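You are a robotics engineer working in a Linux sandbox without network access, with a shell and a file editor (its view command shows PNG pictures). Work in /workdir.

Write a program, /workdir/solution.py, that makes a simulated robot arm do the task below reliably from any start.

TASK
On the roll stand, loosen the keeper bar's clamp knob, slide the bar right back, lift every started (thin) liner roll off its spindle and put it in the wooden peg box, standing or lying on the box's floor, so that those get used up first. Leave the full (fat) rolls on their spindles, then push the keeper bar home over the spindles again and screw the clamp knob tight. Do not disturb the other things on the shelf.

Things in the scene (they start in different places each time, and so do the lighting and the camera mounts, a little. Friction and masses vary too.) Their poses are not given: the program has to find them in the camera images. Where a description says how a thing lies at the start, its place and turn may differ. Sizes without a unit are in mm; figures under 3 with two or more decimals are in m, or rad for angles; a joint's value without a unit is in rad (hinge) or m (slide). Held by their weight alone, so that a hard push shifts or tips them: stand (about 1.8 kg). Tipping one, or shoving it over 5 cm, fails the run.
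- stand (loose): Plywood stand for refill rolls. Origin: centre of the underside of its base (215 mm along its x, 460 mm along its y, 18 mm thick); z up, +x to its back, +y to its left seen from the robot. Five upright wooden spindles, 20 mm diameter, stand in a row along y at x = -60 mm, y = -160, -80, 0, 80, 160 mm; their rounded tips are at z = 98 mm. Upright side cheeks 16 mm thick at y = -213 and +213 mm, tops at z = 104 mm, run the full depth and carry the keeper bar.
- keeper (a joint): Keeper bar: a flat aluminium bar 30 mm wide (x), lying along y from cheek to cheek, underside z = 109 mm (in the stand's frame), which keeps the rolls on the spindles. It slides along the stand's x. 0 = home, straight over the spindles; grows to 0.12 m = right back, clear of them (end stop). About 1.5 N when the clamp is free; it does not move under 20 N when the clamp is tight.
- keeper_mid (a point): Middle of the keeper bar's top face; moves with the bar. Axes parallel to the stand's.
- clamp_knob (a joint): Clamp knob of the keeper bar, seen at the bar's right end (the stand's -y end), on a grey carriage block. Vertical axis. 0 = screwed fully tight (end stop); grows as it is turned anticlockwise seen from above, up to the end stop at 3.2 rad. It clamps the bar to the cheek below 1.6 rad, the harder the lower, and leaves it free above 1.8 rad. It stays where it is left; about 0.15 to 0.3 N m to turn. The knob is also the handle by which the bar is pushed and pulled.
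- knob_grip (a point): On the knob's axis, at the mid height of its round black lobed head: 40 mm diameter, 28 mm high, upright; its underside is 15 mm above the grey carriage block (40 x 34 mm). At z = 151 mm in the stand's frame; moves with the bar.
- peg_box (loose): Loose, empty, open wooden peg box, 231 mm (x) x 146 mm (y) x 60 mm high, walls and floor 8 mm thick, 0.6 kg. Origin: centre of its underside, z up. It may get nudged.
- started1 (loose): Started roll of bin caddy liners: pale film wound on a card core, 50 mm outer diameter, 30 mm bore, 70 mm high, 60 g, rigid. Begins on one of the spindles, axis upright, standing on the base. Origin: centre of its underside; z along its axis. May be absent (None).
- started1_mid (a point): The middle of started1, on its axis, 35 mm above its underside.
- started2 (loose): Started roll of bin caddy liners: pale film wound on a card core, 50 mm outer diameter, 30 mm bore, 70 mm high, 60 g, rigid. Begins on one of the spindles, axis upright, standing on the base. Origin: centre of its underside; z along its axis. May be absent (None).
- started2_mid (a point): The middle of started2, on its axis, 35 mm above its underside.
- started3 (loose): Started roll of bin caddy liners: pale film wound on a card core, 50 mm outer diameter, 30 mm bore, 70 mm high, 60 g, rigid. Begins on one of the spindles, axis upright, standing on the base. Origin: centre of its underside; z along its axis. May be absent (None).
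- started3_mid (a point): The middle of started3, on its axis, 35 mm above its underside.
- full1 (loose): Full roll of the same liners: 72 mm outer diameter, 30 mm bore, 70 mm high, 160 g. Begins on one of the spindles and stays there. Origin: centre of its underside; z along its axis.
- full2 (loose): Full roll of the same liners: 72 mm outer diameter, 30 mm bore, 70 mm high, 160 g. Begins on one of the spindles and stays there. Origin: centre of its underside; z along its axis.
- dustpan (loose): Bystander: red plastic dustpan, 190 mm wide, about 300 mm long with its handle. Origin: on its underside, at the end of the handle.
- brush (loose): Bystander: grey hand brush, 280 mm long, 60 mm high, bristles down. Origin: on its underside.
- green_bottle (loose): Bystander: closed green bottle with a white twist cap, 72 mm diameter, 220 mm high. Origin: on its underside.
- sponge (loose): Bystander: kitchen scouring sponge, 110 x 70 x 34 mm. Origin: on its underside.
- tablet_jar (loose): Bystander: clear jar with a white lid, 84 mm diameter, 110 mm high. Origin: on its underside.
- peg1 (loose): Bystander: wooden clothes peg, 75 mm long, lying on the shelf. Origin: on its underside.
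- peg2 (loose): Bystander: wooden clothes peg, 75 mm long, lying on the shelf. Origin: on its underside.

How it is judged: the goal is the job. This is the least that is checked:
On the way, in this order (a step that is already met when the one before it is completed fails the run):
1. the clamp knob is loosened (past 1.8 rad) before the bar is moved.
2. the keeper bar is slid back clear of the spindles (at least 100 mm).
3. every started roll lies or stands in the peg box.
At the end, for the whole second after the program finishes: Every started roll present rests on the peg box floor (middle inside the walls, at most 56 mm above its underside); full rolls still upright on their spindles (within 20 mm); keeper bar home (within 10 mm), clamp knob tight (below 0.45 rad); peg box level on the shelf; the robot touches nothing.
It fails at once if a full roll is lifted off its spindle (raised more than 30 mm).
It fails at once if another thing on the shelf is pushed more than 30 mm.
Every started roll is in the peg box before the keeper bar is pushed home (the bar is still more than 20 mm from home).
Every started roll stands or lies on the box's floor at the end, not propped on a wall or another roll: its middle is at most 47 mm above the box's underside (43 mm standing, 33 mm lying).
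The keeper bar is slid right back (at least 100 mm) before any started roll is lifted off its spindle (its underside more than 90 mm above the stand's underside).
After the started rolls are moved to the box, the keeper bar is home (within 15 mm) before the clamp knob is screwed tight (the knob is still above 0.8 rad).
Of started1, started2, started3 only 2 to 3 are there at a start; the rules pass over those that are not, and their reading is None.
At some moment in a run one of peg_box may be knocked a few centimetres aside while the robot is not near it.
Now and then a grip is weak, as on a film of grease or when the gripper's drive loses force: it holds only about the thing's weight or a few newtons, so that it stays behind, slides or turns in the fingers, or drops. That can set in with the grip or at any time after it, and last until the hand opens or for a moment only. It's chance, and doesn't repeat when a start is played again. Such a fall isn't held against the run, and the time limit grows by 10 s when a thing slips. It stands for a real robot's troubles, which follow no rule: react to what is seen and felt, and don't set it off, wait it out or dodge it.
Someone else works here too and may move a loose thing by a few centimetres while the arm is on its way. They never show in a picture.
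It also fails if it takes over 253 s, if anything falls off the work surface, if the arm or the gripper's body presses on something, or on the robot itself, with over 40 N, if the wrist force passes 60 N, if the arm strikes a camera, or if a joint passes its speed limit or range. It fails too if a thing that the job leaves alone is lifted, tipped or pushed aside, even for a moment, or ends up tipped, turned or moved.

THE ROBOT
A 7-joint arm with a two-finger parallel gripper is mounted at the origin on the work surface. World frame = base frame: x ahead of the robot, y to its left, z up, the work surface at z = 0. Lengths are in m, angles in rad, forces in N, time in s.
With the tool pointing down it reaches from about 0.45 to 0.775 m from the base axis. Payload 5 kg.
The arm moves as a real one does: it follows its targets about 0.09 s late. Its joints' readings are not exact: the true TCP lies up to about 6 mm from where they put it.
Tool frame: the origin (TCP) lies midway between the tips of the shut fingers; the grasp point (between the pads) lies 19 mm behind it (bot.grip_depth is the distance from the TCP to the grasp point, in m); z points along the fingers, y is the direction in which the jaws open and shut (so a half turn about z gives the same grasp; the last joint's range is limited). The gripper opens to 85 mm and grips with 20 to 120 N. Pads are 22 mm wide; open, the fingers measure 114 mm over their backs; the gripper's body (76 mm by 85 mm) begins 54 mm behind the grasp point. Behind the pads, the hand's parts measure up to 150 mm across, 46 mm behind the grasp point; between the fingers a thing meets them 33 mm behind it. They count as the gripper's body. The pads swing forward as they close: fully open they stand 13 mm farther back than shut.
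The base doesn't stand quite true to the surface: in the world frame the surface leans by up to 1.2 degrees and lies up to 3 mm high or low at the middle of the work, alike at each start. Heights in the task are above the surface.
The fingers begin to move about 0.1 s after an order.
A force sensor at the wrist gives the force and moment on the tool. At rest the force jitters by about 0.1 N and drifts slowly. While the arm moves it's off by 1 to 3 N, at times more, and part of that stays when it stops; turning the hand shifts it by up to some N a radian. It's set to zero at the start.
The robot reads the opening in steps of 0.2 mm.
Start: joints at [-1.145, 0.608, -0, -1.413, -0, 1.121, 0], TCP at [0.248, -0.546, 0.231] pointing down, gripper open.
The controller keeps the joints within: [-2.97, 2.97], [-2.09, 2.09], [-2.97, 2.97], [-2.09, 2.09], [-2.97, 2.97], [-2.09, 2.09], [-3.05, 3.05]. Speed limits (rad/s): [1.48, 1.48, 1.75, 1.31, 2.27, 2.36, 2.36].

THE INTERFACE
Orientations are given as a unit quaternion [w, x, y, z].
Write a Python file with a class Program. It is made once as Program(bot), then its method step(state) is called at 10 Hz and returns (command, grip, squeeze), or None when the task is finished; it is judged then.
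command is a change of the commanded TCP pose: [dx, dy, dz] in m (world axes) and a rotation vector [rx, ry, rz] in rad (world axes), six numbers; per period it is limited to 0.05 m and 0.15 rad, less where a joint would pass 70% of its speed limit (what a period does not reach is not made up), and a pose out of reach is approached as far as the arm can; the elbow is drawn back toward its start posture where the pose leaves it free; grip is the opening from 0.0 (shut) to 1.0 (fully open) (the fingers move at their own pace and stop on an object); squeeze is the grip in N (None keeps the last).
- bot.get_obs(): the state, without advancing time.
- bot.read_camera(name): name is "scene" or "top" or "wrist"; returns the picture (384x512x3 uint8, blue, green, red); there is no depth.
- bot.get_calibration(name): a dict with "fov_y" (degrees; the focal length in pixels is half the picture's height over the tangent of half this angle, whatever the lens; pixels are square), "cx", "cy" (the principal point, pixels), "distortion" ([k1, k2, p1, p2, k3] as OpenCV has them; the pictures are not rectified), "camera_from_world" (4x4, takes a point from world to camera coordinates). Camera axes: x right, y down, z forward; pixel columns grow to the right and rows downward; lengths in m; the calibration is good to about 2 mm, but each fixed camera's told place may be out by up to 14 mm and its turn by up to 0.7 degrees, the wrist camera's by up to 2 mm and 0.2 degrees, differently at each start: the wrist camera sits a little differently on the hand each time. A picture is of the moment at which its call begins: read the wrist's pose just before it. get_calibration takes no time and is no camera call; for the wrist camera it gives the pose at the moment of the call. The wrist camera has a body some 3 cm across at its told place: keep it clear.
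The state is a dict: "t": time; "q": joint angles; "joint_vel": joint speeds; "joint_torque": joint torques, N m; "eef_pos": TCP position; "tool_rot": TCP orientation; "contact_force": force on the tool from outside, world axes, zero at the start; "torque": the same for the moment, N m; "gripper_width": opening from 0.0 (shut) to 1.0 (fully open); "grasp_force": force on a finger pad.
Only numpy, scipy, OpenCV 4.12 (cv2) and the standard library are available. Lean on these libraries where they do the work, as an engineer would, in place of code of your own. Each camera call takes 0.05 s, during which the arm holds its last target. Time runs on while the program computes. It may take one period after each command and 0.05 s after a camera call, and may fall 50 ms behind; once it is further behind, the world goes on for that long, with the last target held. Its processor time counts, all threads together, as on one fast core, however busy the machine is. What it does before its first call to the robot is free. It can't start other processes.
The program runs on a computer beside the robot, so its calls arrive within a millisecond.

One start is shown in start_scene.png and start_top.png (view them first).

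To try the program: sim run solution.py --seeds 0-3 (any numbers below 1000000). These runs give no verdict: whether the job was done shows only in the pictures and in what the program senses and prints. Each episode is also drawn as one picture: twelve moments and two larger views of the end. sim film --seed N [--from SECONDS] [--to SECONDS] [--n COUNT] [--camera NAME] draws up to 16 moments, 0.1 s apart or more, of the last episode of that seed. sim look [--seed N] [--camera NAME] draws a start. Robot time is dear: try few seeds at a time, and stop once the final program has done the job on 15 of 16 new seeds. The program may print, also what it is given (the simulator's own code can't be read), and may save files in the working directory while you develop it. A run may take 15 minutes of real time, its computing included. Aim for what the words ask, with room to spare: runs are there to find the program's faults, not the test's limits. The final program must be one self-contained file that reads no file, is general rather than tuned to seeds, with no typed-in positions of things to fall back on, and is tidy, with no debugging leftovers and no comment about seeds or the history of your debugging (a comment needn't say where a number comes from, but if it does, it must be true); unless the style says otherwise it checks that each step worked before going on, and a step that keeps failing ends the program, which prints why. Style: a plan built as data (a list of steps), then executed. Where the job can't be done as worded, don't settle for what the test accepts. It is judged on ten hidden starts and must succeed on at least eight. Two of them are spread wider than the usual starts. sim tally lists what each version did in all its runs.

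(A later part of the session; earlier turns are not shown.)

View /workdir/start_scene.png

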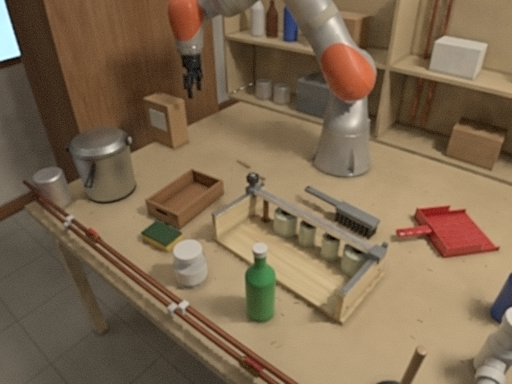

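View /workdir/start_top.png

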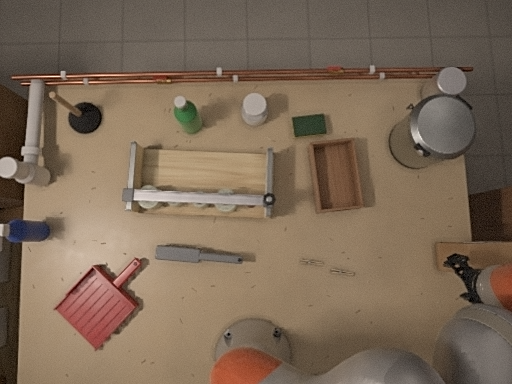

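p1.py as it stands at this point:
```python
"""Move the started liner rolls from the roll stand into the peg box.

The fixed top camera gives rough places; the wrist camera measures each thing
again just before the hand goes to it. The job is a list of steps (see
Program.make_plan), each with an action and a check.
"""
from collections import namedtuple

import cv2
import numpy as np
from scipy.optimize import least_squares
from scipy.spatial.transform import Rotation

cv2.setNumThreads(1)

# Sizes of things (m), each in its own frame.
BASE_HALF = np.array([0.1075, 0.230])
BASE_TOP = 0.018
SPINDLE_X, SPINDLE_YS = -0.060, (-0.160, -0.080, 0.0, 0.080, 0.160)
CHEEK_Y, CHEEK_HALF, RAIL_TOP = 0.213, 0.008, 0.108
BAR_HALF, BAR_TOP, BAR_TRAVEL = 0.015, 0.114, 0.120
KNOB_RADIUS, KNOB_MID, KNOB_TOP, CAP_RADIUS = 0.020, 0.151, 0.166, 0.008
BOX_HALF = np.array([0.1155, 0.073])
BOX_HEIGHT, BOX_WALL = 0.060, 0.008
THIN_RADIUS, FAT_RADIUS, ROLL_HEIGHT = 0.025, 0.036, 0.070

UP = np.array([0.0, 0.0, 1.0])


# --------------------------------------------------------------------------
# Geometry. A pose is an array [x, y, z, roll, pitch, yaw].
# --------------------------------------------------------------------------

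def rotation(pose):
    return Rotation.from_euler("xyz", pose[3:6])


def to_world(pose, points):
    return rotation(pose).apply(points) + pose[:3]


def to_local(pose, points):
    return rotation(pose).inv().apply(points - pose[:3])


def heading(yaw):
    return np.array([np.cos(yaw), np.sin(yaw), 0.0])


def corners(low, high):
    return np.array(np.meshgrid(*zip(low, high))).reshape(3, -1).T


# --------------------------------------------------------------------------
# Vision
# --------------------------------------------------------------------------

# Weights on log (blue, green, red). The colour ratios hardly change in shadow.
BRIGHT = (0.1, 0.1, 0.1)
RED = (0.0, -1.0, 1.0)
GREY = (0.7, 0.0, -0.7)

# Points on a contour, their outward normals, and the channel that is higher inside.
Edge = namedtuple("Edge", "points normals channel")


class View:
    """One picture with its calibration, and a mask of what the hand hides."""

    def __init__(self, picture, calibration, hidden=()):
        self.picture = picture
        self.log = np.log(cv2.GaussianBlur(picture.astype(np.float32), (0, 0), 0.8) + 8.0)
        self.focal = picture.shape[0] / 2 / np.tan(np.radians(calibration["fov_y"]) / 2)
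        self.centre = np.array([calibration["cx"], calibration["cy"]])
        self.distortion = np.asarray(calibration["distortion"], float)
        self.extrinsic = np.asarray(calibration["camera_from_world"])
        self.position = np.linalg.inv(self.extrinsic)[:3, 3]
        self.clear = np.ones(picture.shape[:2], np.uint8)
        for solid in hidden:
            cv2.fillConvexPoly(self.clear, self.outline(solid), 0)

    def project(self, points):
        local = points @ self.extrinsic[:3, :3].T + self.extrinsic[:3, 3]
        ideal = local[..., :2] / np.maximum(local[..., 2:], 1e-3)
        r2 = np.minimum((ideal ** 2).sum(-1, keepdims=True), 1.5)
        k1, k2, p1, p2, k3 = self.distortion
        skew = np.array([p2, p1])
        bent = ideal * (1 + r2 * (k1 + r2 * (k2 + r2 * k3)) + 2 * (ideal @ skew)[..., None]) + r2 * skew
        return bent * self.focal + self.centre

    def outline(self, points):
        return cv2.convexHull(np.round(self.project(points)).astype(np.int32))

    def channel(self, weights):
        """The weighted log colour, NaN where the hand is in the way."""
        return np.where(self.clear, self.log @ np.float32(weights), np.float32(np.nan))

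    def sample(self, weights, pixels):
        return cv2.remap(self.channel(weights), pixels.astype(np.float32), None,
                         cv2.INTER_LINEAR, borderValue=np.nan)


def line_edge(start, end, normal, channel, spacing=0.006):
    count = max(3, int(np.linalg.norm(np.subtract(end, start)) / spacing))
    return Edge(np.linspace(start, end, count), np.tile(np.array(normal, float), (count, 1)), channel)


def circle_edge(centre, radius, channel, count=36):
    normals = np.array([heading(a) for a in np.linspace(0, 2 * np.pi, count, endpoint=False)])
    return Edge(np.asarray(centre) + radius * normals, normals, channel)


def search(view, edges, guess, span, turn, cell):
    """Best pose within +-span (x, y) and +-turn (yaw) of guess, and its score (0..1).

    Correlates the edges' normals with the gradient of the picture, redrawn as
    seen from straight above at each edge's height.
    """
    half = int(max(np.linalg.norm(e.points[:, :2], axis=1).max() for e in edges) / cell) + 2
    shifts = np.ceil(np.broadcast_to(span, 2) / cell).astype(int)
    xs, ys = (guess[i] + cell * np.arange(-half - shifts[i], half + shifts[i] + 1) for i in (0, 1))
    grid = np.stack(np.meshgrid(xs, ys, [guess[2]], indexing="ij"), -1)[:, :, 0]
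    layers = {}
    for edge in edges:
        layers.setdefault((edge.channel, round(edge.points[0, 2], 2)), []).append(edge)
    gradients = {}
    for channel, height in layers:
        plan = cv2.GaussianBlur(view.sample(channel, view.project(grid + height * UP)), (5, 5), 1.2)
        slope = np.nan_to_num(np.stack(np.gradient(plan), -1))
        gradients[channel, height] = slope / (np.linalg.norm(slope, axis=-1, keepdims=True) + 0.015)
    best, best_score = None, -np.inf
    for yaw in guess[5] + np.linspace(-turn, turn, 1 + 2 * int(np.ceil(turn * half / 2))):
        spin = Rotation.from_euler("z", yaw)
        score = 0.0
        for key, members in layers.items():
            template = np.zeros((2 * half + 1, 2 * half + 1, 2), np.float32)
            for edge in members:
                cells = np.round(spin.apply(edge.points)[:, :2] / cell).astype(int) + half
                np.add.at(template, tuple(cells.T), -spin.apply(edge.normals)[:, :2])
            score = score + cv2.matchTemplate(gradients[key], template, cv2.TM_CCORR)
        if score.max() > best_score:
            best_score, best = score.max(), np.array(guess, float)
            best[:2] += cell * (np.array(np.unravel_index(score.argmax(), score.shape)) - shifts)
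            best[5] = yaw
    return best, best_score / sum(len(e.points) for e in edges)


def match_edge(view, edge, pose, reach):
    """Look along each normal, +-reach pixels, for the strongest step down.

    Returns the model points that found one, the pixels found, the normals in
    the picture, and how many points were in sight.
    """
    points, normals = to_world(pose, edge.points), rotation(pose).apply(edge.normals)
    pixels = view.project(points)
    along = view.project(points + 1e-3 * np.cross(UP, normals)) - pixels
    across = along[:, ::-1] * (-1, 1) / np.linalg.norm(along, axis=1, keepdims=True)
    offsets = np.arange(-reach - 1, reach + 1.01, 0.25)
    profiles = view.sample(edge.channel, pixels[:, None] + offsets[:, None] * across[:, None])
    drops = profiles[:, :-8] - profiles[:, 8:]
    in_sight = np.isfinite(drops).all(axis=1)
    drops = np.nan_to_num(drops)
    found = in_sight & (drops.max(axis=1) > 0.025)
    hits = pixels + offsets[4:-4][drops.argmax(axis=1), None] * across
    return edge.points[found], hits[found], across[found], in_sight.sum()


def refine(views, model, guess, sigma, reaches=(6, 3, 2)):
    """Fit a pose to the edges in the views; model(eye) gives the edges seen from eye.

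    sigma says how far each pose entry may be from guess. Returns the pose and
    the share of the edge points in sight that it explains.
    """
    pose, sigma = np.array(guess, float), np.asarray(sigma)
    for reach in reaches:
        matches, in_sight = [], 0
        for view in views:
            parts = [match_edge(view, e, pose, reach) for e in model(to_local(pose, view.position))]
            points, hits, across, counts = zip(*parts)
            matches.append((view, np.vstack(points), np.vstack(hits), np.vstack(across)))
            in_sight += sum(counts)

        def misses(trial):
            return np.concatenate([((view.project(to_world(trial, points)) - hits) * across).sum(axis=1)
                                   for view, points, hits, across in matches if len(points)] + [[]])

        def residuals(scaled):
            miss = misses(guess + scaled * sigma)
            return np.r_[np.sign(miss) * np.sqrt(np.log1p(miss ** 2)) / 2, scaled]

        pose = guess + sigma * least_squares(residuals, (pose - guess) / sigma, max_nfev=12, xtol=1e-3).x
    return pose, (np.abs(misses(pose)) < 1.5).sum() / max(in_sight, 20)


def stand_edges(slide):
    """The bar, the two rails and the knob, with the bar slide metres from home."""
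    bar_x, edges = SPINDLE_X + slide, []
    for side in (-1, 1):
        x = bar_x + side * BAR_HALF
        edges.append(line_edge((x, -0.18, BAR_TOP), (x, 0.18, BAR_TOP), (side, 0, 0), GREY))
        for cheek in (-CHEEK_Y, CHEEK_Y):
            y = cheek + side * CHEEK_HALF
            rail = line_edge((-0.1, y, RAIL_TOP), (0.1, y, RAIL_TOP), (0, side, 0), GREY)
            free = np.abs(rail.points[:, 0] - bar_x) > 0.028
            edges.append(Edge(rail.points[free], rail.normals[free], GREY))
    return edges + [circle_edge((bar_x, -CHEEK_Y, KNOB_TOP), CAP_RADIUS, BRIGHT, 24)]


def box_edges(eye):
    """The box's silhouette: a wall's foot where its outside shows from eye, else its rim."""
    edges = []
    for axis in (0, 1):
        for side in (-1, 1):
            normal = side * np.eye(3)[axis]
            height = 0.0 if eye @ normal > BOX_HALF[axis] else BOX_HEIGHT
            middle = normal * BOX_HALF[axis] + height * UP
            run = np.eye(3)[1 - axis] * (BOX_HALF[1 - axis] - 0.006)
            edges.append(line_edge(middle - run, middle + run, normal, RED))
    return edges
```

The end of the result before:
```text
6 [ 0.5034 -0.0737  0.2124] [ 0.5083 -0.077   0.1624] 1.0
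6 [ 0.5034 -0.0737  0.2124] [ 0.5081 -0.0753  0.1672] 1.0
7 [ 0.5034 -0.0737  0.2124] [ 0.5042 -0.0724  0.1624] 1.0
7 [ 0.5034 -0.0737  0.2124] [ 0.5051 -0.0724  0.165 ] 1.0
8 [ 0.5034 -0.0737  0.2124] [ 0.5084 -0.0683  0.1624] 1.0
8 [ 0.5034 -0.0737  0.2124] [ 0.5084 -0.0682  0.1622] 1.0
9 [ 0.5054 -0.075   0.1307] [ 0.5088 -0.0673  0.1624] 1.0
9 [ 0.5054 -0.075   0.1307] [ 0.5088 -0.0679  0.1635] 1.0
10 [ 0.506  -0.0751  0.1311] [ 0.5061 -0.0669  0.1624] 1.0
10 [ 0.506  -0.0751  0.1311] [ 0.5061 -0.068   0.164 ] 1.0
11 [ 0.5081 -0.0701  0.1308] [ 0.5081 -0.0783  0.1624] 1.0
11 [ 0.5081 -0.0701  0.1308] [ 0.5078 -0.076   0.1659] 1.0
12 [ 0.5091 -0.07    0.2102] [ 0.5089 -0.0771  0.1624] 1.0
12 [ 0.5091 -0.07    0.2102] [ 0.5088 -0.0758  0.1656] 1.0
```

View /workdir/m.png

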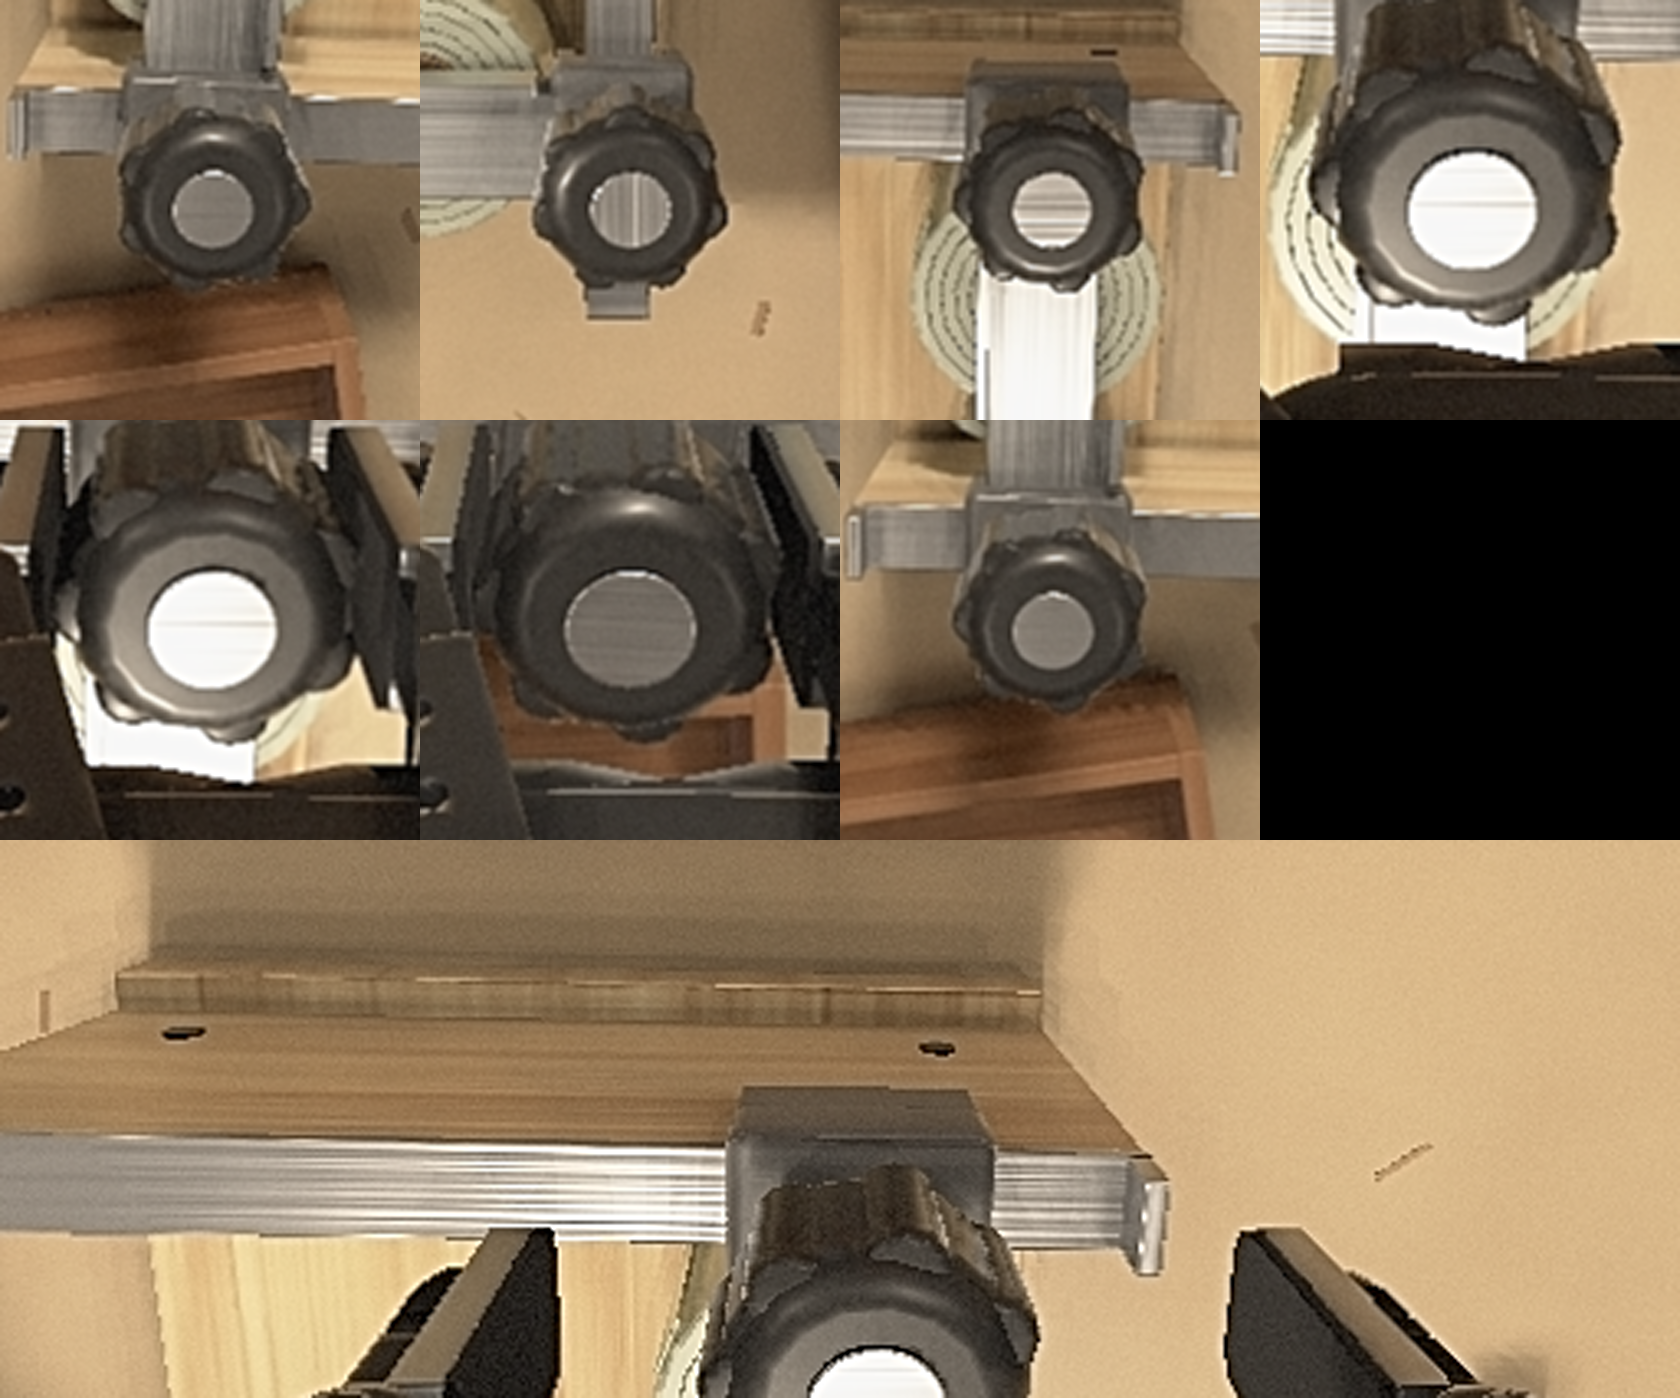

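```bash
cd /workdir; python3 - <<'E'
s=open('p1.py').read()
head=s[:s.index('def line_edge')]
head=head.replace('''# Points on a contour, their outward normals, and the channel that is higher inside.
Edge = namedtuple("Edge", "points normals channel")''','''# Points on a contour, their tangents (anticlockwise seen from above), and the
# channel that is higher inside the contour than outside.
Edge = namedtuple("Edge", "points tangents channel")''').replace('GREY = (0.7, 0.0, -0.7)','GREY = (0.7, 0.0, -0.7)\nFILM = (0.3, 0.7, -1.0)')
open('a_head.py','w').write(head)
E
cat > b_vision.py <<'E'
def line_edge(middle, normal, half_length, channel, spacing=0.006):
    tangent = np.cross(UP, normal)
    steps = np.linspace(-half_length, half_length, max(3, int(2 * half_length / spacing)))
    return Edge(middle + steps[:, None] * tangent, np.tile(tangent, (len(steps), 1)), channel)


def circle_edge(centre, radius, channel, count=36):
    normals = np.array([heading(a) for a in np.linspace(0, 2 * np.pi, count, endpoint=False)])
    return Edge(np.asarray(centre) + radius * normals, np.cross(UP, normals), channel)


def rectangle_edges(half, height, channel):
    normals = [(axis, side * np.eye(3)[axis]) for axis in (0, 1) for side in (-1, 1)]
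    return [line_edge(normal * half[axis] + height * UP, normal, half[1 - axis] - 0.004, channel)
            for axis, normal in normals]


def silhouette_edge(view, pose, solid, channel, spacing=0.005):
    """The outline in view of the convex solid (a cloud of points) at pose."""
    pixels = view.project(to_world(pose, solid)).astype(np.float32)
    loop = solid[cv2.convexHull(pixels, clockwise=True, returnPoints=False)[:, 0]]
    sides = np.roll(loop, -1, axis=0) - loop
    lengths = np.linalg.norm(sides, axis=1)
    ends = np.cumsum(lengths)
    along = np.arange(spacing / 2, ends[-1], spacing)
    index = np.searchsorted(ends, along)
    tangents = sides[index] / lengths[index, None]
    return Edge(loop[index] + tangents * (along - ends[index] + lengths[index])[:, None], tangents, channel)


def search(view, edges, guess, span, turn, cell):
    """Best pose within +-span (x, y) and +-turn (yaw) of guess, and its score (0..1).

    Correlates the edges' normals with the gradient of the picture, redrawn as
    seen from straight above at each edge's height.
    """
    half = int(max(np.linalg.norm(e.points[:, :2], axis=1).max() for e in edges) / cell) + 2
    shifts = np.ceil(np.broadcast_to(span, 2) / cell).astype(int)
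    xs, ys = (guess[i] + cell * np.arange(-half - shifts[i], half + shifts[i] + 1) for i in (0, 1))
    grid = np.stack(np.meshgrid(xs, ys, [guess[2]], indexing="ij"), -1)[:, :, 0]
    layers = {}
    for edge in edges:
        layers.setdefault((edge.channel, round(edge.points[0, 2], 2)), []).append(edge)
    gradients = {}
    for key, members in layers.items():
        pixels = view.project(grid + members[0].points[0, 2] * UP)
        plan = cv2.GaussianBlur(view.sample(members[0].channel, pixels), (5, 5), 1.2)
        slope = np.nan_to_num(np.stack(np.gradient(plan), -1))
        gradients[key] = slope / (np.linalg.norm(slope, axis=-1, keepdims=True) + 0.015)
    best, best_score = None, -np.inf
    for yaw in guess[5] + np.linspace(-turn, turn, 1 + 2 * int(np.ceil(turn * half / 2))):
        spin = Rotation.from_euler("z", yaw)
        score = 0.0
        for key, members in layers.items():
            template = np.zeros((2 * half + 1, 2 * half + 1, 2), np.float32)
            for edge in members:
                cells = np.round(spin.apply(edge.points)[:, :2] / cell).astype(int) + half
                np.add.at(template, tuple(cells.T), np.cross(UP, spin.apply(edge.tangents))[:, :2])
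            score = score + cv2.matchTemplate(gradients[key], template, cv2.TM_CCORR)
        if score.max() > best_score:
            best_score, best = score.max(), np.array(guess, float)
            best[:2] += cell * (np.array(np.unravel_index(score.argmax(), score.shape)) - shifts)
            best[5] = yaw
    return best, best_score / sum(len(e.points) for e in edges)


def edge_steps(view, edge, pose, reach):
    """How much the channel drops across the edge, at offsets up to +-reach pixels.

    Returns the drops (NaN out of sight), their pixels, and the outward normals
    in the picture.
    """
    points = to_world(pose, edge.points)
    pixels = view.project(points)
    along = view.project(points + 1e-3 * rotation(pose).apply(edge.tangents)) - pixels
    across = along[:, ::-1] * (-1, 1) / np.linalg.norm(along, axis=1, keepdims=True)
    lines = pixels[:, None] + np.arange(-reach - 1, reach + 1.01, 0.25)[:, None] * across[:, None]
    profiles = view.sample(edge.channel, lines)
    return profiles[:, :-8] - profiles[:, 8:], lines[:, 4:-4], across


def refine(views, model, guess, sigma, reaches=(5, 3, 2)):
    """Fit a pose to the edges in the views; model(view, pose) gives the edges.

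    sigma says how far each pose entry may be from guess. Returns the pose and
    the share of the edge points in sight that it explains.
    """
    pose, sigma = np.array(guess, float), np.asarray(sigma)
    for reach in reaches:
        matches, in_sight = [], 0
        for view in views:
            edges = model(view, pose)
            drops, pixels, across = map(np.vstack, zip(*(edge_steps(view, e, pose, reach) for e in edges)))
            seen = np.isfinite(drops).all(axis=1)
            in_sight += seen.sum()
            drops = np.nan_to_num(drops)
            found = np.flatnonzero(seen & (drops.max(axis=1) > MIN_DROP))
            if len(found):
                matches.append((view, np.vstack([e.points for e in edges])[found],
                                pixels[found, drops[found].argmax(axis=1)], across[found]))
        if not matches:
            return pose, 0.0

        def misses(trial):
            return np.concatenate([((view.project(to_world(trial, points)) - hits) * across).sum(axis=1)
                                   for view, points, hits, across in matches])

        def residuals(scaled):
            miss = misses(guess + scaled * sigma)
            return np.r_[np.sign(miss) * np.sqrt(np.log1p(miss ** 2)) / 2, scaled]

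        pose = guess + sigma * least_squares(residuals, (pose - guess) / sigma, max_nfev=12, xtol=1e-3).x
    return pose, (np.abs(misses(pose)) < 1.5).sum() / max(in_sight, 20)


def cap_edges(centre=(0.0, 0.0, 0.0)):
    return [circle_edge(centre, CAP_RADIUS, BRIGHT, 24)]


def stand_edges(slide):
    """The bar, the two rails and the knob's cap, with the bar at slide from home."""
    bar_x = SPINDLE_X + slide
    edges = cap_edges((bar_x, -CHEEK_Y, KNOB_TOP))
    for side in (-1, 1):
        edges.append(line_edge((bar_x + side * BAR_HALF, 0, BAR_TOP), (side, 0, 0), 0.18, GREY))
        for cheek in (-CHEEK_Y, CHEEK_Y):
            rail = line_edge((0, cheek + side * CHEEK_HALF, RAIL_TOP), (0, side, 0), 0.1, GREY)
            free = np.abs(rail.points[:, 0] - bar_x) > 0.028
            edges.append(Edge(rail.points[free], rail.tangents[free], GREY))
    return edges


def rail_end_shift(views, pose):
    """How far along its x the stand lies from pose, going by the ends of the rails."""
    shifts = np.arange(-0.13, 0.13, 0.0005)
    score = np.zeros(len(shifts))
    for view in views:
        for cheek in (-CHEEK_Y, CHEEK_Y):
            for side in (-1, 1):
                end = line_edge((side * BASE_HALF[0], cheek, RAIL_END_TOP), (side, 0, 0), 0.005, GREY)
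                points = (end.points + shifts[:, None, None] * (1, 0, 0)).reshape(-1, 3)
                sweep = Edge(points, np.tile(end.tangents, (len(shifts), 1)), GREY)
                drops = np.nan_to_num(edge_steps(view, sweep, pose, 0)[0])
                score += np.tanh(drops / 0.1).reshape(len(shifts), -1).mean(axis=1)
    return shifts[gaussian_filter1d(score, 2).argmax()]


BOX_SOLID = corners((*-BOX_HALF, 0.0), (*BOX_HALF, BOX_HEIGHT))
ROLL_SOLID = np.vstack([circle_edge(side * ROLL_HEIGHT / 2 * UP, THIN_RADIUS, None, 24).points for side in (-1, 1)])


def box_outline(view, pose):
    return [silhouette_edge(view, pose, BOX_SOLID, RED)]


def roll_outline(view, pose):
    return [silhouette_edge(view, pose, ROLL_SOLID, FILM, 0.004)]


E
cat > c_arm.py <<'E'
# --------------------------------------------------------------------------
# The arm. Its motions are generators that yield one command per period.
# --------------------------------------------------------------------------

class Trouble(Exception):
    """A step did not go as planned."""


class Arm:
    """Keeps the tool pointing down, so its pose is a position and a yaw.

    At yaw 0 the jaws open along y and the camera is on the +x side.
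    """

    def __init__(self, bot):
        self.bot = bot
        self.state = bot.get_obs()
        self.target = self.position.copy()
        self.yaw = self.tool_pose()[5]
        self.opening, self.squeeze = MAX_OPENING, ROLL_SQUEEZE
        self.holding = False
        self.camera_error = np.zeros(3)

    @property
    def position(self):
        return np.asarray(self.state["eef_pos"])

    @property
    def force(self):
        return np.asarray(self.state["contact_force"])

    @property
    def width(self):
        return self.state["gripper_width"] * MAX_OPENING

    def tool_pose(self):
        """The TCP's pose, with z up."""
        tool = Rotation.from_quat(np.roll(self.state["tool_rot"], -1)) * Rotation.from_euler("x", np.pi)
        return np.r_[self.position, tool.as_euler("xyz")]

    def command(self, shift=(0.0, 0.0, 0.0), turn=0.0, lean=(0.0, 0.0)):
        self.target = self.target + shift
        self.yaw += turn
        return np.r_[shift, lean, turn], self.opening / MAX_OPENING, self.squeeze

    def wait(self, periods):
        for _ in range(periods):
            yield self.command()

    def has_roll(self):
        return abs(self.width - 2 * THIN_RADIUS) < 0.008 or abs(self.width - ROLL_HEIGHT) < 0.005

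    def glide(self, goal, yaw, speed):
        """A smooth straight move that ends at rest; stops if it meets something or loses its load."""
        shift, turn = goal - self.target, yaw - self.yaw
        periods = int(1.5 * max(np.linalg.norm(shift) / speed, abs(turn) / TURN_SPEED) / PERIOD) + 3
        progress = np.linspace(0, 1, periods + 1)
        for share in np.r_[np.diff(progress ** 2 * (3 - 2 * progress)), 0, 0]:
            yield self.command(shift * share, turn * share)
            if np.linalg.norm(self.force) > BUMP_FORCE and share:
                yield self.command(-2 * shift * share)
                yield from self.wait(3)
                raise Trouble("the hand met something on its way")
            if self.holding and not self.has_roll():
                self.holding = False
                raise Trouble("the roll slipped out of the fingers")

    def move(self, goal, yaw=None, speed=TRAVEL_SPEED):
        """Go to goal, making up for whatever the controller's limits cut short."""
        goal, yaw = np.array(goal, float), self.yaw if yaw is None else yaw
        for _ in range(3):
            yield from self.glide(goal, yaw, speed)
            pose = self.tool_pose()
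            yaw_miss = wrap(pose[5] - yaw)
            if np.linalg.norm(pose[:3] - goal) < 0.0015 and abs(yaw_miss) < 0.01:
                return
            self.target, self.yaw = pose[:3], yaw + yaw_miss
            yield self.command(lean=-(rotation(pose) * Rotation.from_euler("z", -pose[5])).as_rotvec()[:2])
        raise Trouble(f"the arm cannot reach {goal.round(3)}")

    def travel(self, goal, yaw):
        """Rise to a safe height if need be, then go to goal."""
        if self.target[2] < SAFE_HEIGHT - 0.02:
            yield from self.move((*self.target[:2], SAFE_HEIGHT))
        yield from self.move(goal, yaw)

    def lower(self, height, speed):
        """Go straight down to height, or until something is felt. Returns whether it was."""
        rest = self.force[2]
        periods = max(1, int(np.ceil((self.target[2] - height) / (speed * PERIOD))))
        step = (height - self.target[2]) / periods * UP
        for shift in [step] * periods + [0 * UP] * 2:
            yield self.command(shift)
            if self.force[2] - rest > TOUCH_FORCE:
                yield self.command((self.position[2] - self.target[2]) * UP)
                yield from self.wait(2)
                return True
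        return False

    def set_opening(self, opening):
        self.opening, self.holding = opening, False
        yield from self.wait(3 + int(abs(self.width - opening) / FINGER_SPEED / PERIOD))

    def give_way(self, rest):
        """A small shift that eases the forces on a held, fixed thing."""
        load = self.force - rest
        return np.clip((load - np.clip(load, -0.8, 0.8)) * COMPLIANCE, -0.0006, 0.0006)

    def close_on(self, size, squeeze):
        """Close gently on a thing of that size, letting it centre the hand."""
        rest = self.force.copy()
        self.squeeze = MIN_SQUEEZE
        for self.opening in np.r_[[size + 0.010] * 2, size + np.arange(0.007, -0.006, -0.003)]:
            yield self.command(self.give_way(rest))
        self.opening, self.squeeze = 0.0, squeeze
        for _ in range(5):
            yield self.command(self.give_way(rest))
        if abs(self.width - size) > 0.006:
            raise Trouble(f"the fingers closed to {self.width * 1000:.0f} mm, not {size * 1000:.0f} mm")
        return rest

    def look(self, camera="wrist"):
        calibration = dict(self.bot.get_calibration(camera))
        hidden = []
        if camera == "wrist":
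            pose = self.tool_pose()
            extrinsic = np.array(calibration["camera_from_world"])
            extrinsic[:3, 3] += extrinsic[:3, :3] @ rotation(pose).apply(self.camera_error)
            calibration["camera_from_world"] = extrinsic
            hidden = [to_world(pose, part) for part in self.parts_in_view()]
        return View(self.bot.read_camera(camera), calibration, hidden)

    def parts_in_view(self):
        """Generous boxes round the fingers, the palm and a held roll."""
        inner = self.width / 2 - 0.005
        parts = [corners((-0.04, -0.09, 0.07), (0.018, 0.09, 0.09))]
        for side in (-1, 1):
            parts.append(corners((-0.04, side * inner, 0.0), (0.015, side * (inner + 0.03), 0.05)))
            parts.append(corners((-0.04, side * inner, 0.04), (0.020, side * 0.09, 0.08)))
        if self.holding:
            parts.append(corners((-0.04, -0.03, -0.05), (0.031, 0.03, 0.04)))
        return parts


E
cat > d_prog.py <<'E'
# --------------------------------------------------------------------------
# The job
# --------------------------------------------------------------------------

# action and check are generator functions; check returns what is wrong, or None.
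Step = namedtuple("Step", "name action check args", defaults=((),))


class Program:
    def __init__(self, bot):
        self.arm = Arm(bot)
        self.grip_depth = bot.grip_depth
        self.stand = self.box = None
        self.slide = 0.0
        self.felt_stop = False
        self.on_spindle = {}
        self.boxed = []
        self.commands = self.execute(self.make_plan())

    def step(self, state):
        self.arm.state = state
        return next(self.commands, None)

    def make_plan(self):
        return [
            Step("find the stand and the box", self.find_things, None),
            Step("calibrate the wrist camera on the knob", self.calibrate_camera, None),
            Step("loosen the knob", self.turn_knob, None, (+1,)),
            Step("slide the bar back", self.slide_bar, self.check_bar, (BAR_TRAVEL,)),
            Step("tell the started rolls from the full ones", self.sort_rolls, None),
            *(Step(f"box the started roll of spindle {index + 1}, if any", self.stow_roll, self.check_stowed, (index,))
              for index in range(len(SPINDLE_YS))),
            Step("push the bar home", self.slide_bar, self.check_bar, (0.0,)),
            Step("tighten the knob", self.turn_knob, self.check_home, (-1,)),
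        ]

    def execute(self, plan):
        for step in plan:
            for _ in range(MAX_TRIES):
                try:
                    yield from step.action(*step.args)
                    if step.check:
                        yield from step.check(*step.args)
                    print(f"{self.arm.state['t']:5.1f} s  done: {step.name}")
                    break
                except Trouble as trouble:
                    print(f"{self.arm.state['t']:5.1f} s  {step.name}: {trouble}")
                    reason = trouble
                    yield from self.back_off()
            else:
                print(f"Stopped: could not {step.name}, because {reason}.")
                return
        print("The job is done.")

    def back_off(self):
        """Let go of anything but a roll and rise clear."""
        arm = self.arm
        if not arm.holding:
            yield from arm.set_opening(min(MAX_OPENING, max(arm.width + 0.012, 0.06)))
        rise = max(SAFE_HEIGHT - arm.target[2], 0.0)
        for _ in range(20):
            yield arm.command(rise / 20 * UP)
        yield from arm.wait(3)
        arm.holding = arm.holding and arm.has_roll()

    # ---- looking ----

    def look_down_on(self, pose, spot, height):
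        """A wrist picture with the camera straight above spot (x, y in pose's frame)."""
        yaw = pose[5] + SIDEWAYS
        yield from self.arm.travel(to_world(pose, (*spot, height)) - CAMERA_OFFSET * heading(yaw), yaw)
        if not self.arm.holding and self.arm.opening < MAX_OPENING:
            yield from self.arm.set_opening(MAX_OPENING)
        return self.arm.look()

    def find_things(self):
        self.first_top = top = self.arm.look("top")
        middle = np.array([0.55, 0, 0, 0, 0, 0])
        self.stand, stand_score = search(top, stand_edges(0.0), middle, (0.2, 0.45), 0.7, 0.004)
        self.box, box_score = search(top, rectangle_edges(BOX_HALF, BOX_HEIGHT, RED), middle, (0.25, 0.55),
                                     np.pi / 2, 0.004)
        if min(stand_score, box_score) < 0.35:
            raise Trouble("the top camera does not show both the stand and the box")
        yield from self.arm.move(self.arm.target + 0.07 * UP)
        yield from self.measure_box()
        yield from self.measure_stand((0.2, 0.03, -0.15), ROUGH)

    def measure_box(self):
        for height in (0.25, 0.33):
            view = yield from self.look_down_on(self.box, (0.0, 0.0), height)
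            guess, _ = search(view, rectangle_edges(BOX_HALF, BOX_HEIGHT, RED), self.box, 0.08, 0.4, 0.003)
            box, support = refine([view], box_outline, guess, (0.01, 0.01, 0.004, 0.005, 0.005, 0.05))
            dbg('box',box,support)
            if support > 0.7:
                self.box = box
                return view
        raise Trouble("the box is not where it was")

    def measure_stand(self, stations=(-0.15,), sigma=KNOWN):
        """Update the stand's pose and the bar's place from pictures above the stations (stand y)."""
        views = []
        for y in stations:
            views.append((yield from self.look_down_on(self.stand, (0.0, y), 0.27)))
        edges = stand_edges(self.slide)
        guess, _ = search(views[-1], edges, self.stand, (0.14, 0.06), 0.15, 0.003)
        stand, support = refine(views, lambda view, pose: edges, guess, sigma)
        if support < 0.5:
            raise Trouble("the stand is not where it was")
        shift = rail_end_shift(views, stand)
        self.stand = np.r_[to_world(stand, (shift, 0, 0)), stand[3:]]
        self.slide -= shift
        dbg('stand',self.stand,support,self.slide)

    def knob_top(self):
        return to_world(self.stand, (SPINDLE_X + self.slide, -CHEEK_Y, KNOB_TOP))

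    def sight_knob(self, yaw):
        """Hover over the knob at yaw and return where its top is seen."""
        guess = np.r_[self.knob_top(), 0, 0, 0]
        yield from self.arm.travel(guess[:3] + 0.05 * UP, yaw)
        view = self.arm.look()
        near, _ = search(view, cap_edges(), guess, 0.012, 0.0, 0.001)
        cap, support = refine([view], lambda *_: cap_edges(), near, (0.01, 0.01) + (1e-5,) * 4, (3, 2))
        dbg('cap',cap[:3],cap[:3]-guess[:3],support)
        if support < 0.75:
            yield from self.measure_stand()
            raise Trouble("the knob is not where it was")
        return cap[:3]

    def calibrate_camera(self):
        """Seen with the hand turned half round, the knob moves by twice the camera's error."""
        yaw = self.stand[5] + SIDEWAYS
        opposite = yield from self.sight_knob(yaw + np.pi)
        seen = yield from self.sight_knob(yaw)
        error = Rotation.from_euler("z", -yaw).apply(seen - opposite) / 2
        if np.linalg.norm(error) > 0.008:
            raise Trouble("the two sights of the knob disagree")
        self.arm.camera_error += error
        dbg('camerr',error)

    # ---- the knob and the bar ----

    def grip_knob(self, yaw):
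        """Returns the force to keep on the hand: at rest, plus a light press that steadies the stand."""
        arm = self.arm
        top = yield from self.sight_knob(yaw)
        arm.opening = 0.065
        grip = top + (KNOB_MID - KNOB_TOP - self.grip_depth + 0.002) * UP
        yield from arm.move(top + 0.005 * UP)
        if (yield from arm.lower(grip[2], 0.04)):
            raise Trouble("the fingers met something beside the knob")
        rest = yield from arm.close_on(2 * KNOB_RADIUS, KNOB_SQUEEZE)
        return rest + STEADYING_FORCE * UP

    def release_knob(self):
        yield from self.arm.set_opening(0.06)
        yield from self.arm.move(self.arm.target + 0.08 * UP)

    def turn_knob(self, direction):
        """Turn the knob until its end stop is felt: +1 loosens, -1 tightens."""
        arm = self.arm
        rest = yield from self.grip_knob(self.stand[5] - direction * 1.7)
        start, rest_torque, slack = arm.yaw, arm.state["torque"][2], 0
        while (resistance := direction * (rest_torque - arm.state["torque"][2])) < STOP_TORQUE:
            slack = slack + 1 if resistance < SLACK_TORQUE else 0
            if slack > 8:
                raise Trouble("the knob slips in the fingers")
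            if abs(arm.yaw - start) > 3.7:
                raise Trouble("no end stop was felt")
            yield arm.command(arm.give_way(rest), direction * KNOB_SPEED * PERIOD)
        dbg('turned',arm.yaw-start)
        yield from self.release_knob()

    def slide_bar(self, goal):
        arm = self.arm
        rest = yield from self.grip_knob(self.stand[5])
        way = rotation(self.stand).apply((np.sign(goal - BAR_TRAVEL / 2), 0.0, 0.0))
        start, distance, strained = arm.target.copy(), abs(goal - self.slide) + 0.002, 0
        self.slide = goal
        while (left := distance - (arm.target - start) @ way) > 0 and strained < 3:
            ease = arm.give_way(rest)
            speed = np.clip(min(left * 2.0, 0.01 + (distance - left) * 3.0), 0.008, 0.04)
            yield arm.command(ease - way * (ease @ way) + way * speed * PERIOD)
            strained = strained + 1 if (rest - arm.force) @ way > SLIDE_FORCE else 0
            if arm.width < 2 * KNOB_RADIUS - 0.008:
                break
        dbg('slid',left,strained)
        yield from arm.wait(2)
        yield from self.release_knob()

    def check_bar(self, goal):
        yield from self.measure_stand()
        if abs(self.slide - goal) > 0.005:
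            raise Trouble(f"the bar stands at {self.slide * 1000:.0f} mm")

    def check_home(self, _direction):
        yield from self.check_bar(0.0)

    # ---- the rolls ----

    def see_spindle(self, index):
        """The radius and the top of the roll on a spindle, or (None, None)."""
        spot = (SPINDLE_X, SPINDLE_YS[index])
        view = yield from self.look_down_on(self.stand, spot, 0.21)
        guess = np.r_[to_world(self.stand, (*spot, BASE_TOP + ROLL_HEIGHT)), 0, 0, 0]
        fits = []
        for radius in (THIN_RADIUS, FAT_RADIUS):
            edges = [circle_edge((0, 0, 0), radius, FILM)]
            near, score = search(view, edges, guess, 0.012, 0.0, 0.0015)
            top, support = refine([view], lambda *_: edges, near, (0.01, 0.01, 0.002) + (1e-5,) * 3, (3, 2))
            dbg('roll',index,radius,score,support,top[:3]-guess[:3])
            fits.append((support, radius, top[:3]))
        support, radius, top = max(fits, key=lambda fit: fit[0])
        return (radius, top) if support > 0.6 else (None, None)

    def sort_rolls(self):
        for index in reversed(range(len(SPINDLE_YS))):
            self.on_spindle[index], _ = yield from self.see_spindle(index)
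        radii = list(self.on_spindle.values())
        if radii.count(FAT_RADIUS) != 2 or radii.count(THIN_RADIUS) < 2:
            yield from self.measure_stand()
            raise Trouble("the rolls seen do not add up")

    def stow_roll(self, index):
        if self.on_spindle[index] != THIN_RADIUS:
            return
        arm = self.arm
        if not arm.holding:
            radius, top = yield from self.see_spindle(index)
            if radius != THIN_RADIUS:
                raise Trouble("gone")
            arm.opening = 0.075
            yield from arm.move(top + 0.02 * UP)
            if (yield from arm.lower(top[2] - 0.012 - self.grip_depth, 0.05)):
                raise Trouble("the fingers met something beside the roll")
            yield from arm.close_on(2 * THIN_RADIUS, ROLL_SQUEEZE)
            arm.holding = True
            yield from arm.move(arm.target + 0.17 * UP, speed=0.15)
        yield from self.measure_box()
        spot = to_world(self.box, (-0.06 + 0.064 * len(self.boxed), 0, BOX_WALL + ROLL_HEIGHT - 0.012 - self.grip_depth))
        yield from arm.move(spot + 0.11 * UP, self.box[5])
        yield from arm.lower(spot[2] + 0.01, 0.05)
        felt = yield from arm.lower(spot[2] - 0.01, 0.012)
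        dbg('placed',felt,arm.position-spot)
        yield from arm.set_opening(0.064)
        self.boxed.append(spot)

    def check_stowed(self, index):
        if self.on_spindle[index] != THIN_RADIUS:
            return
        yield from self.measure_box()
E
python3 - <<'E'
s=open('/workdir/a_head.py').read()
s=s.replace("from scipy.optimize","from scipy.ndimage import gaussian_filter1d\nfrom scipy.optimize")
s=s.replace("CHEEK_Y, CHEEK_HALF, RAIL_TOP = 0.213, 0.008, 0.108","CHEEK_Y, CHEEK_HALF, RAIL_TOP, RAIL_END_TOP = 0.213, 0.008, 0.108, 0.114")
s=s.replace('''UP = np.array''','''# The hand (m).
MAX_OPENING = 0.085
CAMERA_OFFSET = 0.066
SIDEWAYS = -np.pi / 2  # yaw at which the jaws open along a thing's x

# Motion (s, m/s, rad/s, m).
PERIOD = 0.1
TRAVEL_SPEED, TURN_SPEED, KNOB_SPEED, FINGER_SPEED = 0.22, 1.2, 0.7, 0.14
SAFE_HEIGHT = 0.22

# Forces (N) and torques (N m).
MIN_SQUEEZE, ROLL_SQUEEZE, KNOB_SQUEEZE = 20.0, 25.0, 60.0
TOUCH_FORCE, BUMP_FORCE, SLIDE_FORCE, STEADYING_FORCE = 4.0, 12.0, 5.0, 6.0
SLACK_TORQUE, STOP_TORQUE = 0.06, 0.7
COMPLIANCE = np.array([8e-5, 8e-5, 1.5e-5])  # m per period and N

# How far the stand's pose may be from its guess: at first sight, and later.
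ROUGH = (0.01, 0.01, 0.006, 0.012, 0.012, 0.05)
KNOWN = (0.01, 0.01, 0.0003, 0.0005, 0.0005, 0.05)

MAX_TRIES = 4

UP = np.array''',1)
s=s.replace('''def corners(''','''def wrap(angle, period=2 * np.pi):
    return (angle + period / 2) % period - period / 2


def corners(''')
s=s.replace("FILM = (0.3, 0.7, -1.0)","FILM = (0.3, 0.7, -1.0)\nMIN_DROP = 0.025  # the least step in a channel that counts as an edge")
open('/workdir/a_head.py','w').write(s)
E
cat > harness.py <<'E'

import pickle as _pk, time as _tm
np.set_printoptions(precision=4,suppress=True,linewidth=170)
def dbg(*a): print('      .',*[round(float(x),4) if isinstance(x,(float,np.floating)) else x for x in a])
_Real=Program
_REC=[];_LOG=[]
_look=Arm.look
def _l(self,camera='wrist'):
    v=_look(self,camera)
    _REC.append(dict(cam=camera,t=self.state['t'],pic=v.picture,focal=v.focal,centre=v.centre,dist=v.distortion,ext=v.extrinsic,clear=v.clear,stand=_P[0].stand,box=_P[0].box,slide=_P[0].slide,hold=self.holding,tool=self.tool_pose()))
    return v
Arm.look=_l
_P=[None]
class Program(_Real):
    def __init__(s,bot):
        _P[0]=s;_REC.clear();_LOG.clear();super().__init__(bot); s.fn='d/r_%d.pkl'%(_tm.time()*10)
    def step(s,st):
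        _LOG.append(st)
        try: c=super().step(st)
        except Exception:
            _pk.dump((_REC,_LOG),open(s.fn,'wb')); raise
        if c is None: _pk.dump((_REC,_LOG),open(s.fn,'wb')); print(s.fn)
        return c
E
cat > mk.sh <<'E'
cat a_head.py b_vision.py c_arm.py d_prog.py > full.py; cat full.py harness.py > dev.py
grep -v '^ *dbg(' full.py > solution.py
E
sh mk.sh; sim run dev.py --seeds 2
```

```text
seed 2: ran (154.9 s, 1.2 s of it while the program computed)
  peaks (forces smoothed over 0.04 s; joint_speed as a share of its limit): {'wrist_N': 46.04, 'joint_speed': 0.49}; upsets: ['peg_box knocked at 42.6 s', 'peg_box was moved 19 mm at 63.6 s']
  printed:
          . box [ 0.4492 -0.2381 -0.0017  0.0012  0.0002  0.0966] 0.9404
          . stand [ 0.5894  0.139  -0.0002  0.0159 -0.0078 -0.0927] 0.7047 -0.0015
     12.7 s  done: find the stand and the box
          . cap [ 0.5082 -0.0775  0.1619] [ 0.0012 -0.0076  0.    ] 1.0
          . cap [ 0.5084 -0.0681  0.1619] [0.0015 0.0018 0.    ] 1.0
          . camerr [-0.0047 -0.0003 -0.    ]
     21.8 s  done: calibrate the wrist camera on the knob
          . cap [ 0.5083 -0.0729  0.1619] [ 0.0013 -0.003   0.    ] 1.0
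          . turned 3.29
     31.8 s  done: loosen the knob
          . cap [ 0.5093 -0.072   0.1619] [ 0.0023 -0.0021  0.    ] 1.0
          . slid 0.0007 3
          . stand [ 0.5873  0.1353 -0.0002  0.0159 -0.0078 -0.0774] 0.7698 0.1215
     45.8 s  done: slide the bar back
          . roll 4 0.025 0.7746 0.9444 [-0.0015 -0.0003  0.0012]
          . roll 4 0.036 0.2086 0.25 [ 0.0099 -0.0035 -0.    ]
          . roll 3 0.025 0.7532 0.9444 [0.001  0.     0.0004]
          . roll 3 0.036 0.1845 0.2778 [0.0132 0.0004 0.0001]
          . roll 2 0.025 0.2269 0.3611 [ 0.0062 -0.0133 -0.0005]
          . roll 2 0.036 0.7604 0.9722 [-0.0001  0.0002  0.001 ]
          . roll 1 0.025 0.768 0.9167 [-0.0004  0.0005  0.0004]
          . roll 1 0.036 0.1436 0.1389 [ 0.0112  0.0025 -0.    ]
          . roll 0 0.025 0.2158 0.3056 [ 0.0104 -0.0109 -0.0002]
          . roll 0 0.036 0.7665 0.9722 [0.0013 0.0005 0.0012]
     52.8 s  done: tell the started rolls from the full ones
     52.8 s  done: box the started roll of spindle 1, if any
          . roll 1 0.025 0.7671 0.9444 [-0.0005  0.0006  0.0005]
          . roll 1 0.036 0.1465 0.2222 [ 0.0114  0.0031 -0.0001]
          . box [ 0.4894 -0.2706 -0.0003  0.0022  0.      0.0912] 1.0
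          . placed True [-0.0002 -0.0001 -0.0061]
          . box [ 0.5064 -0.2787 -0.0011  0.0029 -0.0002  0.0979] 0.973
     73.4 s  done: box the started roll of spindle 2, if any
     73.4 s  done: box the started roll of spindle 3, if any
          . roll 3 0.025 0.7545 0.9444 [ 0.0009 -0.      0.0003]
          . roll 3 0.036 0.1848 0.3056 [ 0.013  -0.0002  0.0001]
          . box [ 0.5066 -0.2788 -0.001   0.004  -0.0003  0.0973] 0.9524
          . placed True [-0.0001 -0.     -0.004 ]
          . box [ 0.5067 -0.2783 -0.0013  0.0051 -0.      0.0959] 0.9934
     98.0 s  done: box the started roll of spindle 4, if any
          . roll 4 0.025 0.7766 0.9444 [-0.0014 -0.0003  0.0011]
          . roll 4 0.036 0.2129 0.2778 [-0.0014 -0.0127  0.0002]
          . box [ 0.5066 -0.2789 -0.001   0.0062 -0.      0.0956] 1.0
          . placed True [-0.0001 -0.     -0.0018]
          . box [ 0.5067 -0.2783 -0.0014  0.0072 -0.0006  0.096 ] 0.947
    123.3 s  done: box the started roll of spindle 5, if any
          . cap [ 0.6306 -0.0815  0.1629] [-0.0001  0.0029  0.    ] 1.0
          . slid -0.0001 3
          . stand [ 0.5862  0.1349 -0.0002  0.0159 -0.0079 -0.0839] 0.7972 -0.001
    137.3 s  done: push the bar home
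          . cap [ 0.5081 -0.0725  0.1619] [0.0021 0.0022 0.    ] 0.9583
          . turned -3.29
          . stand [ 0.5928  0.1334 -0.0002  0.016  -0.0079 -0.1153] 0.8125 -0.001
    153.3 s  done: tighten the knob
    The job is done.
    d/r_17992244359.pkl
seed 2 drawn, picture: /workdir/pics/film_3_2.png
1 run
```

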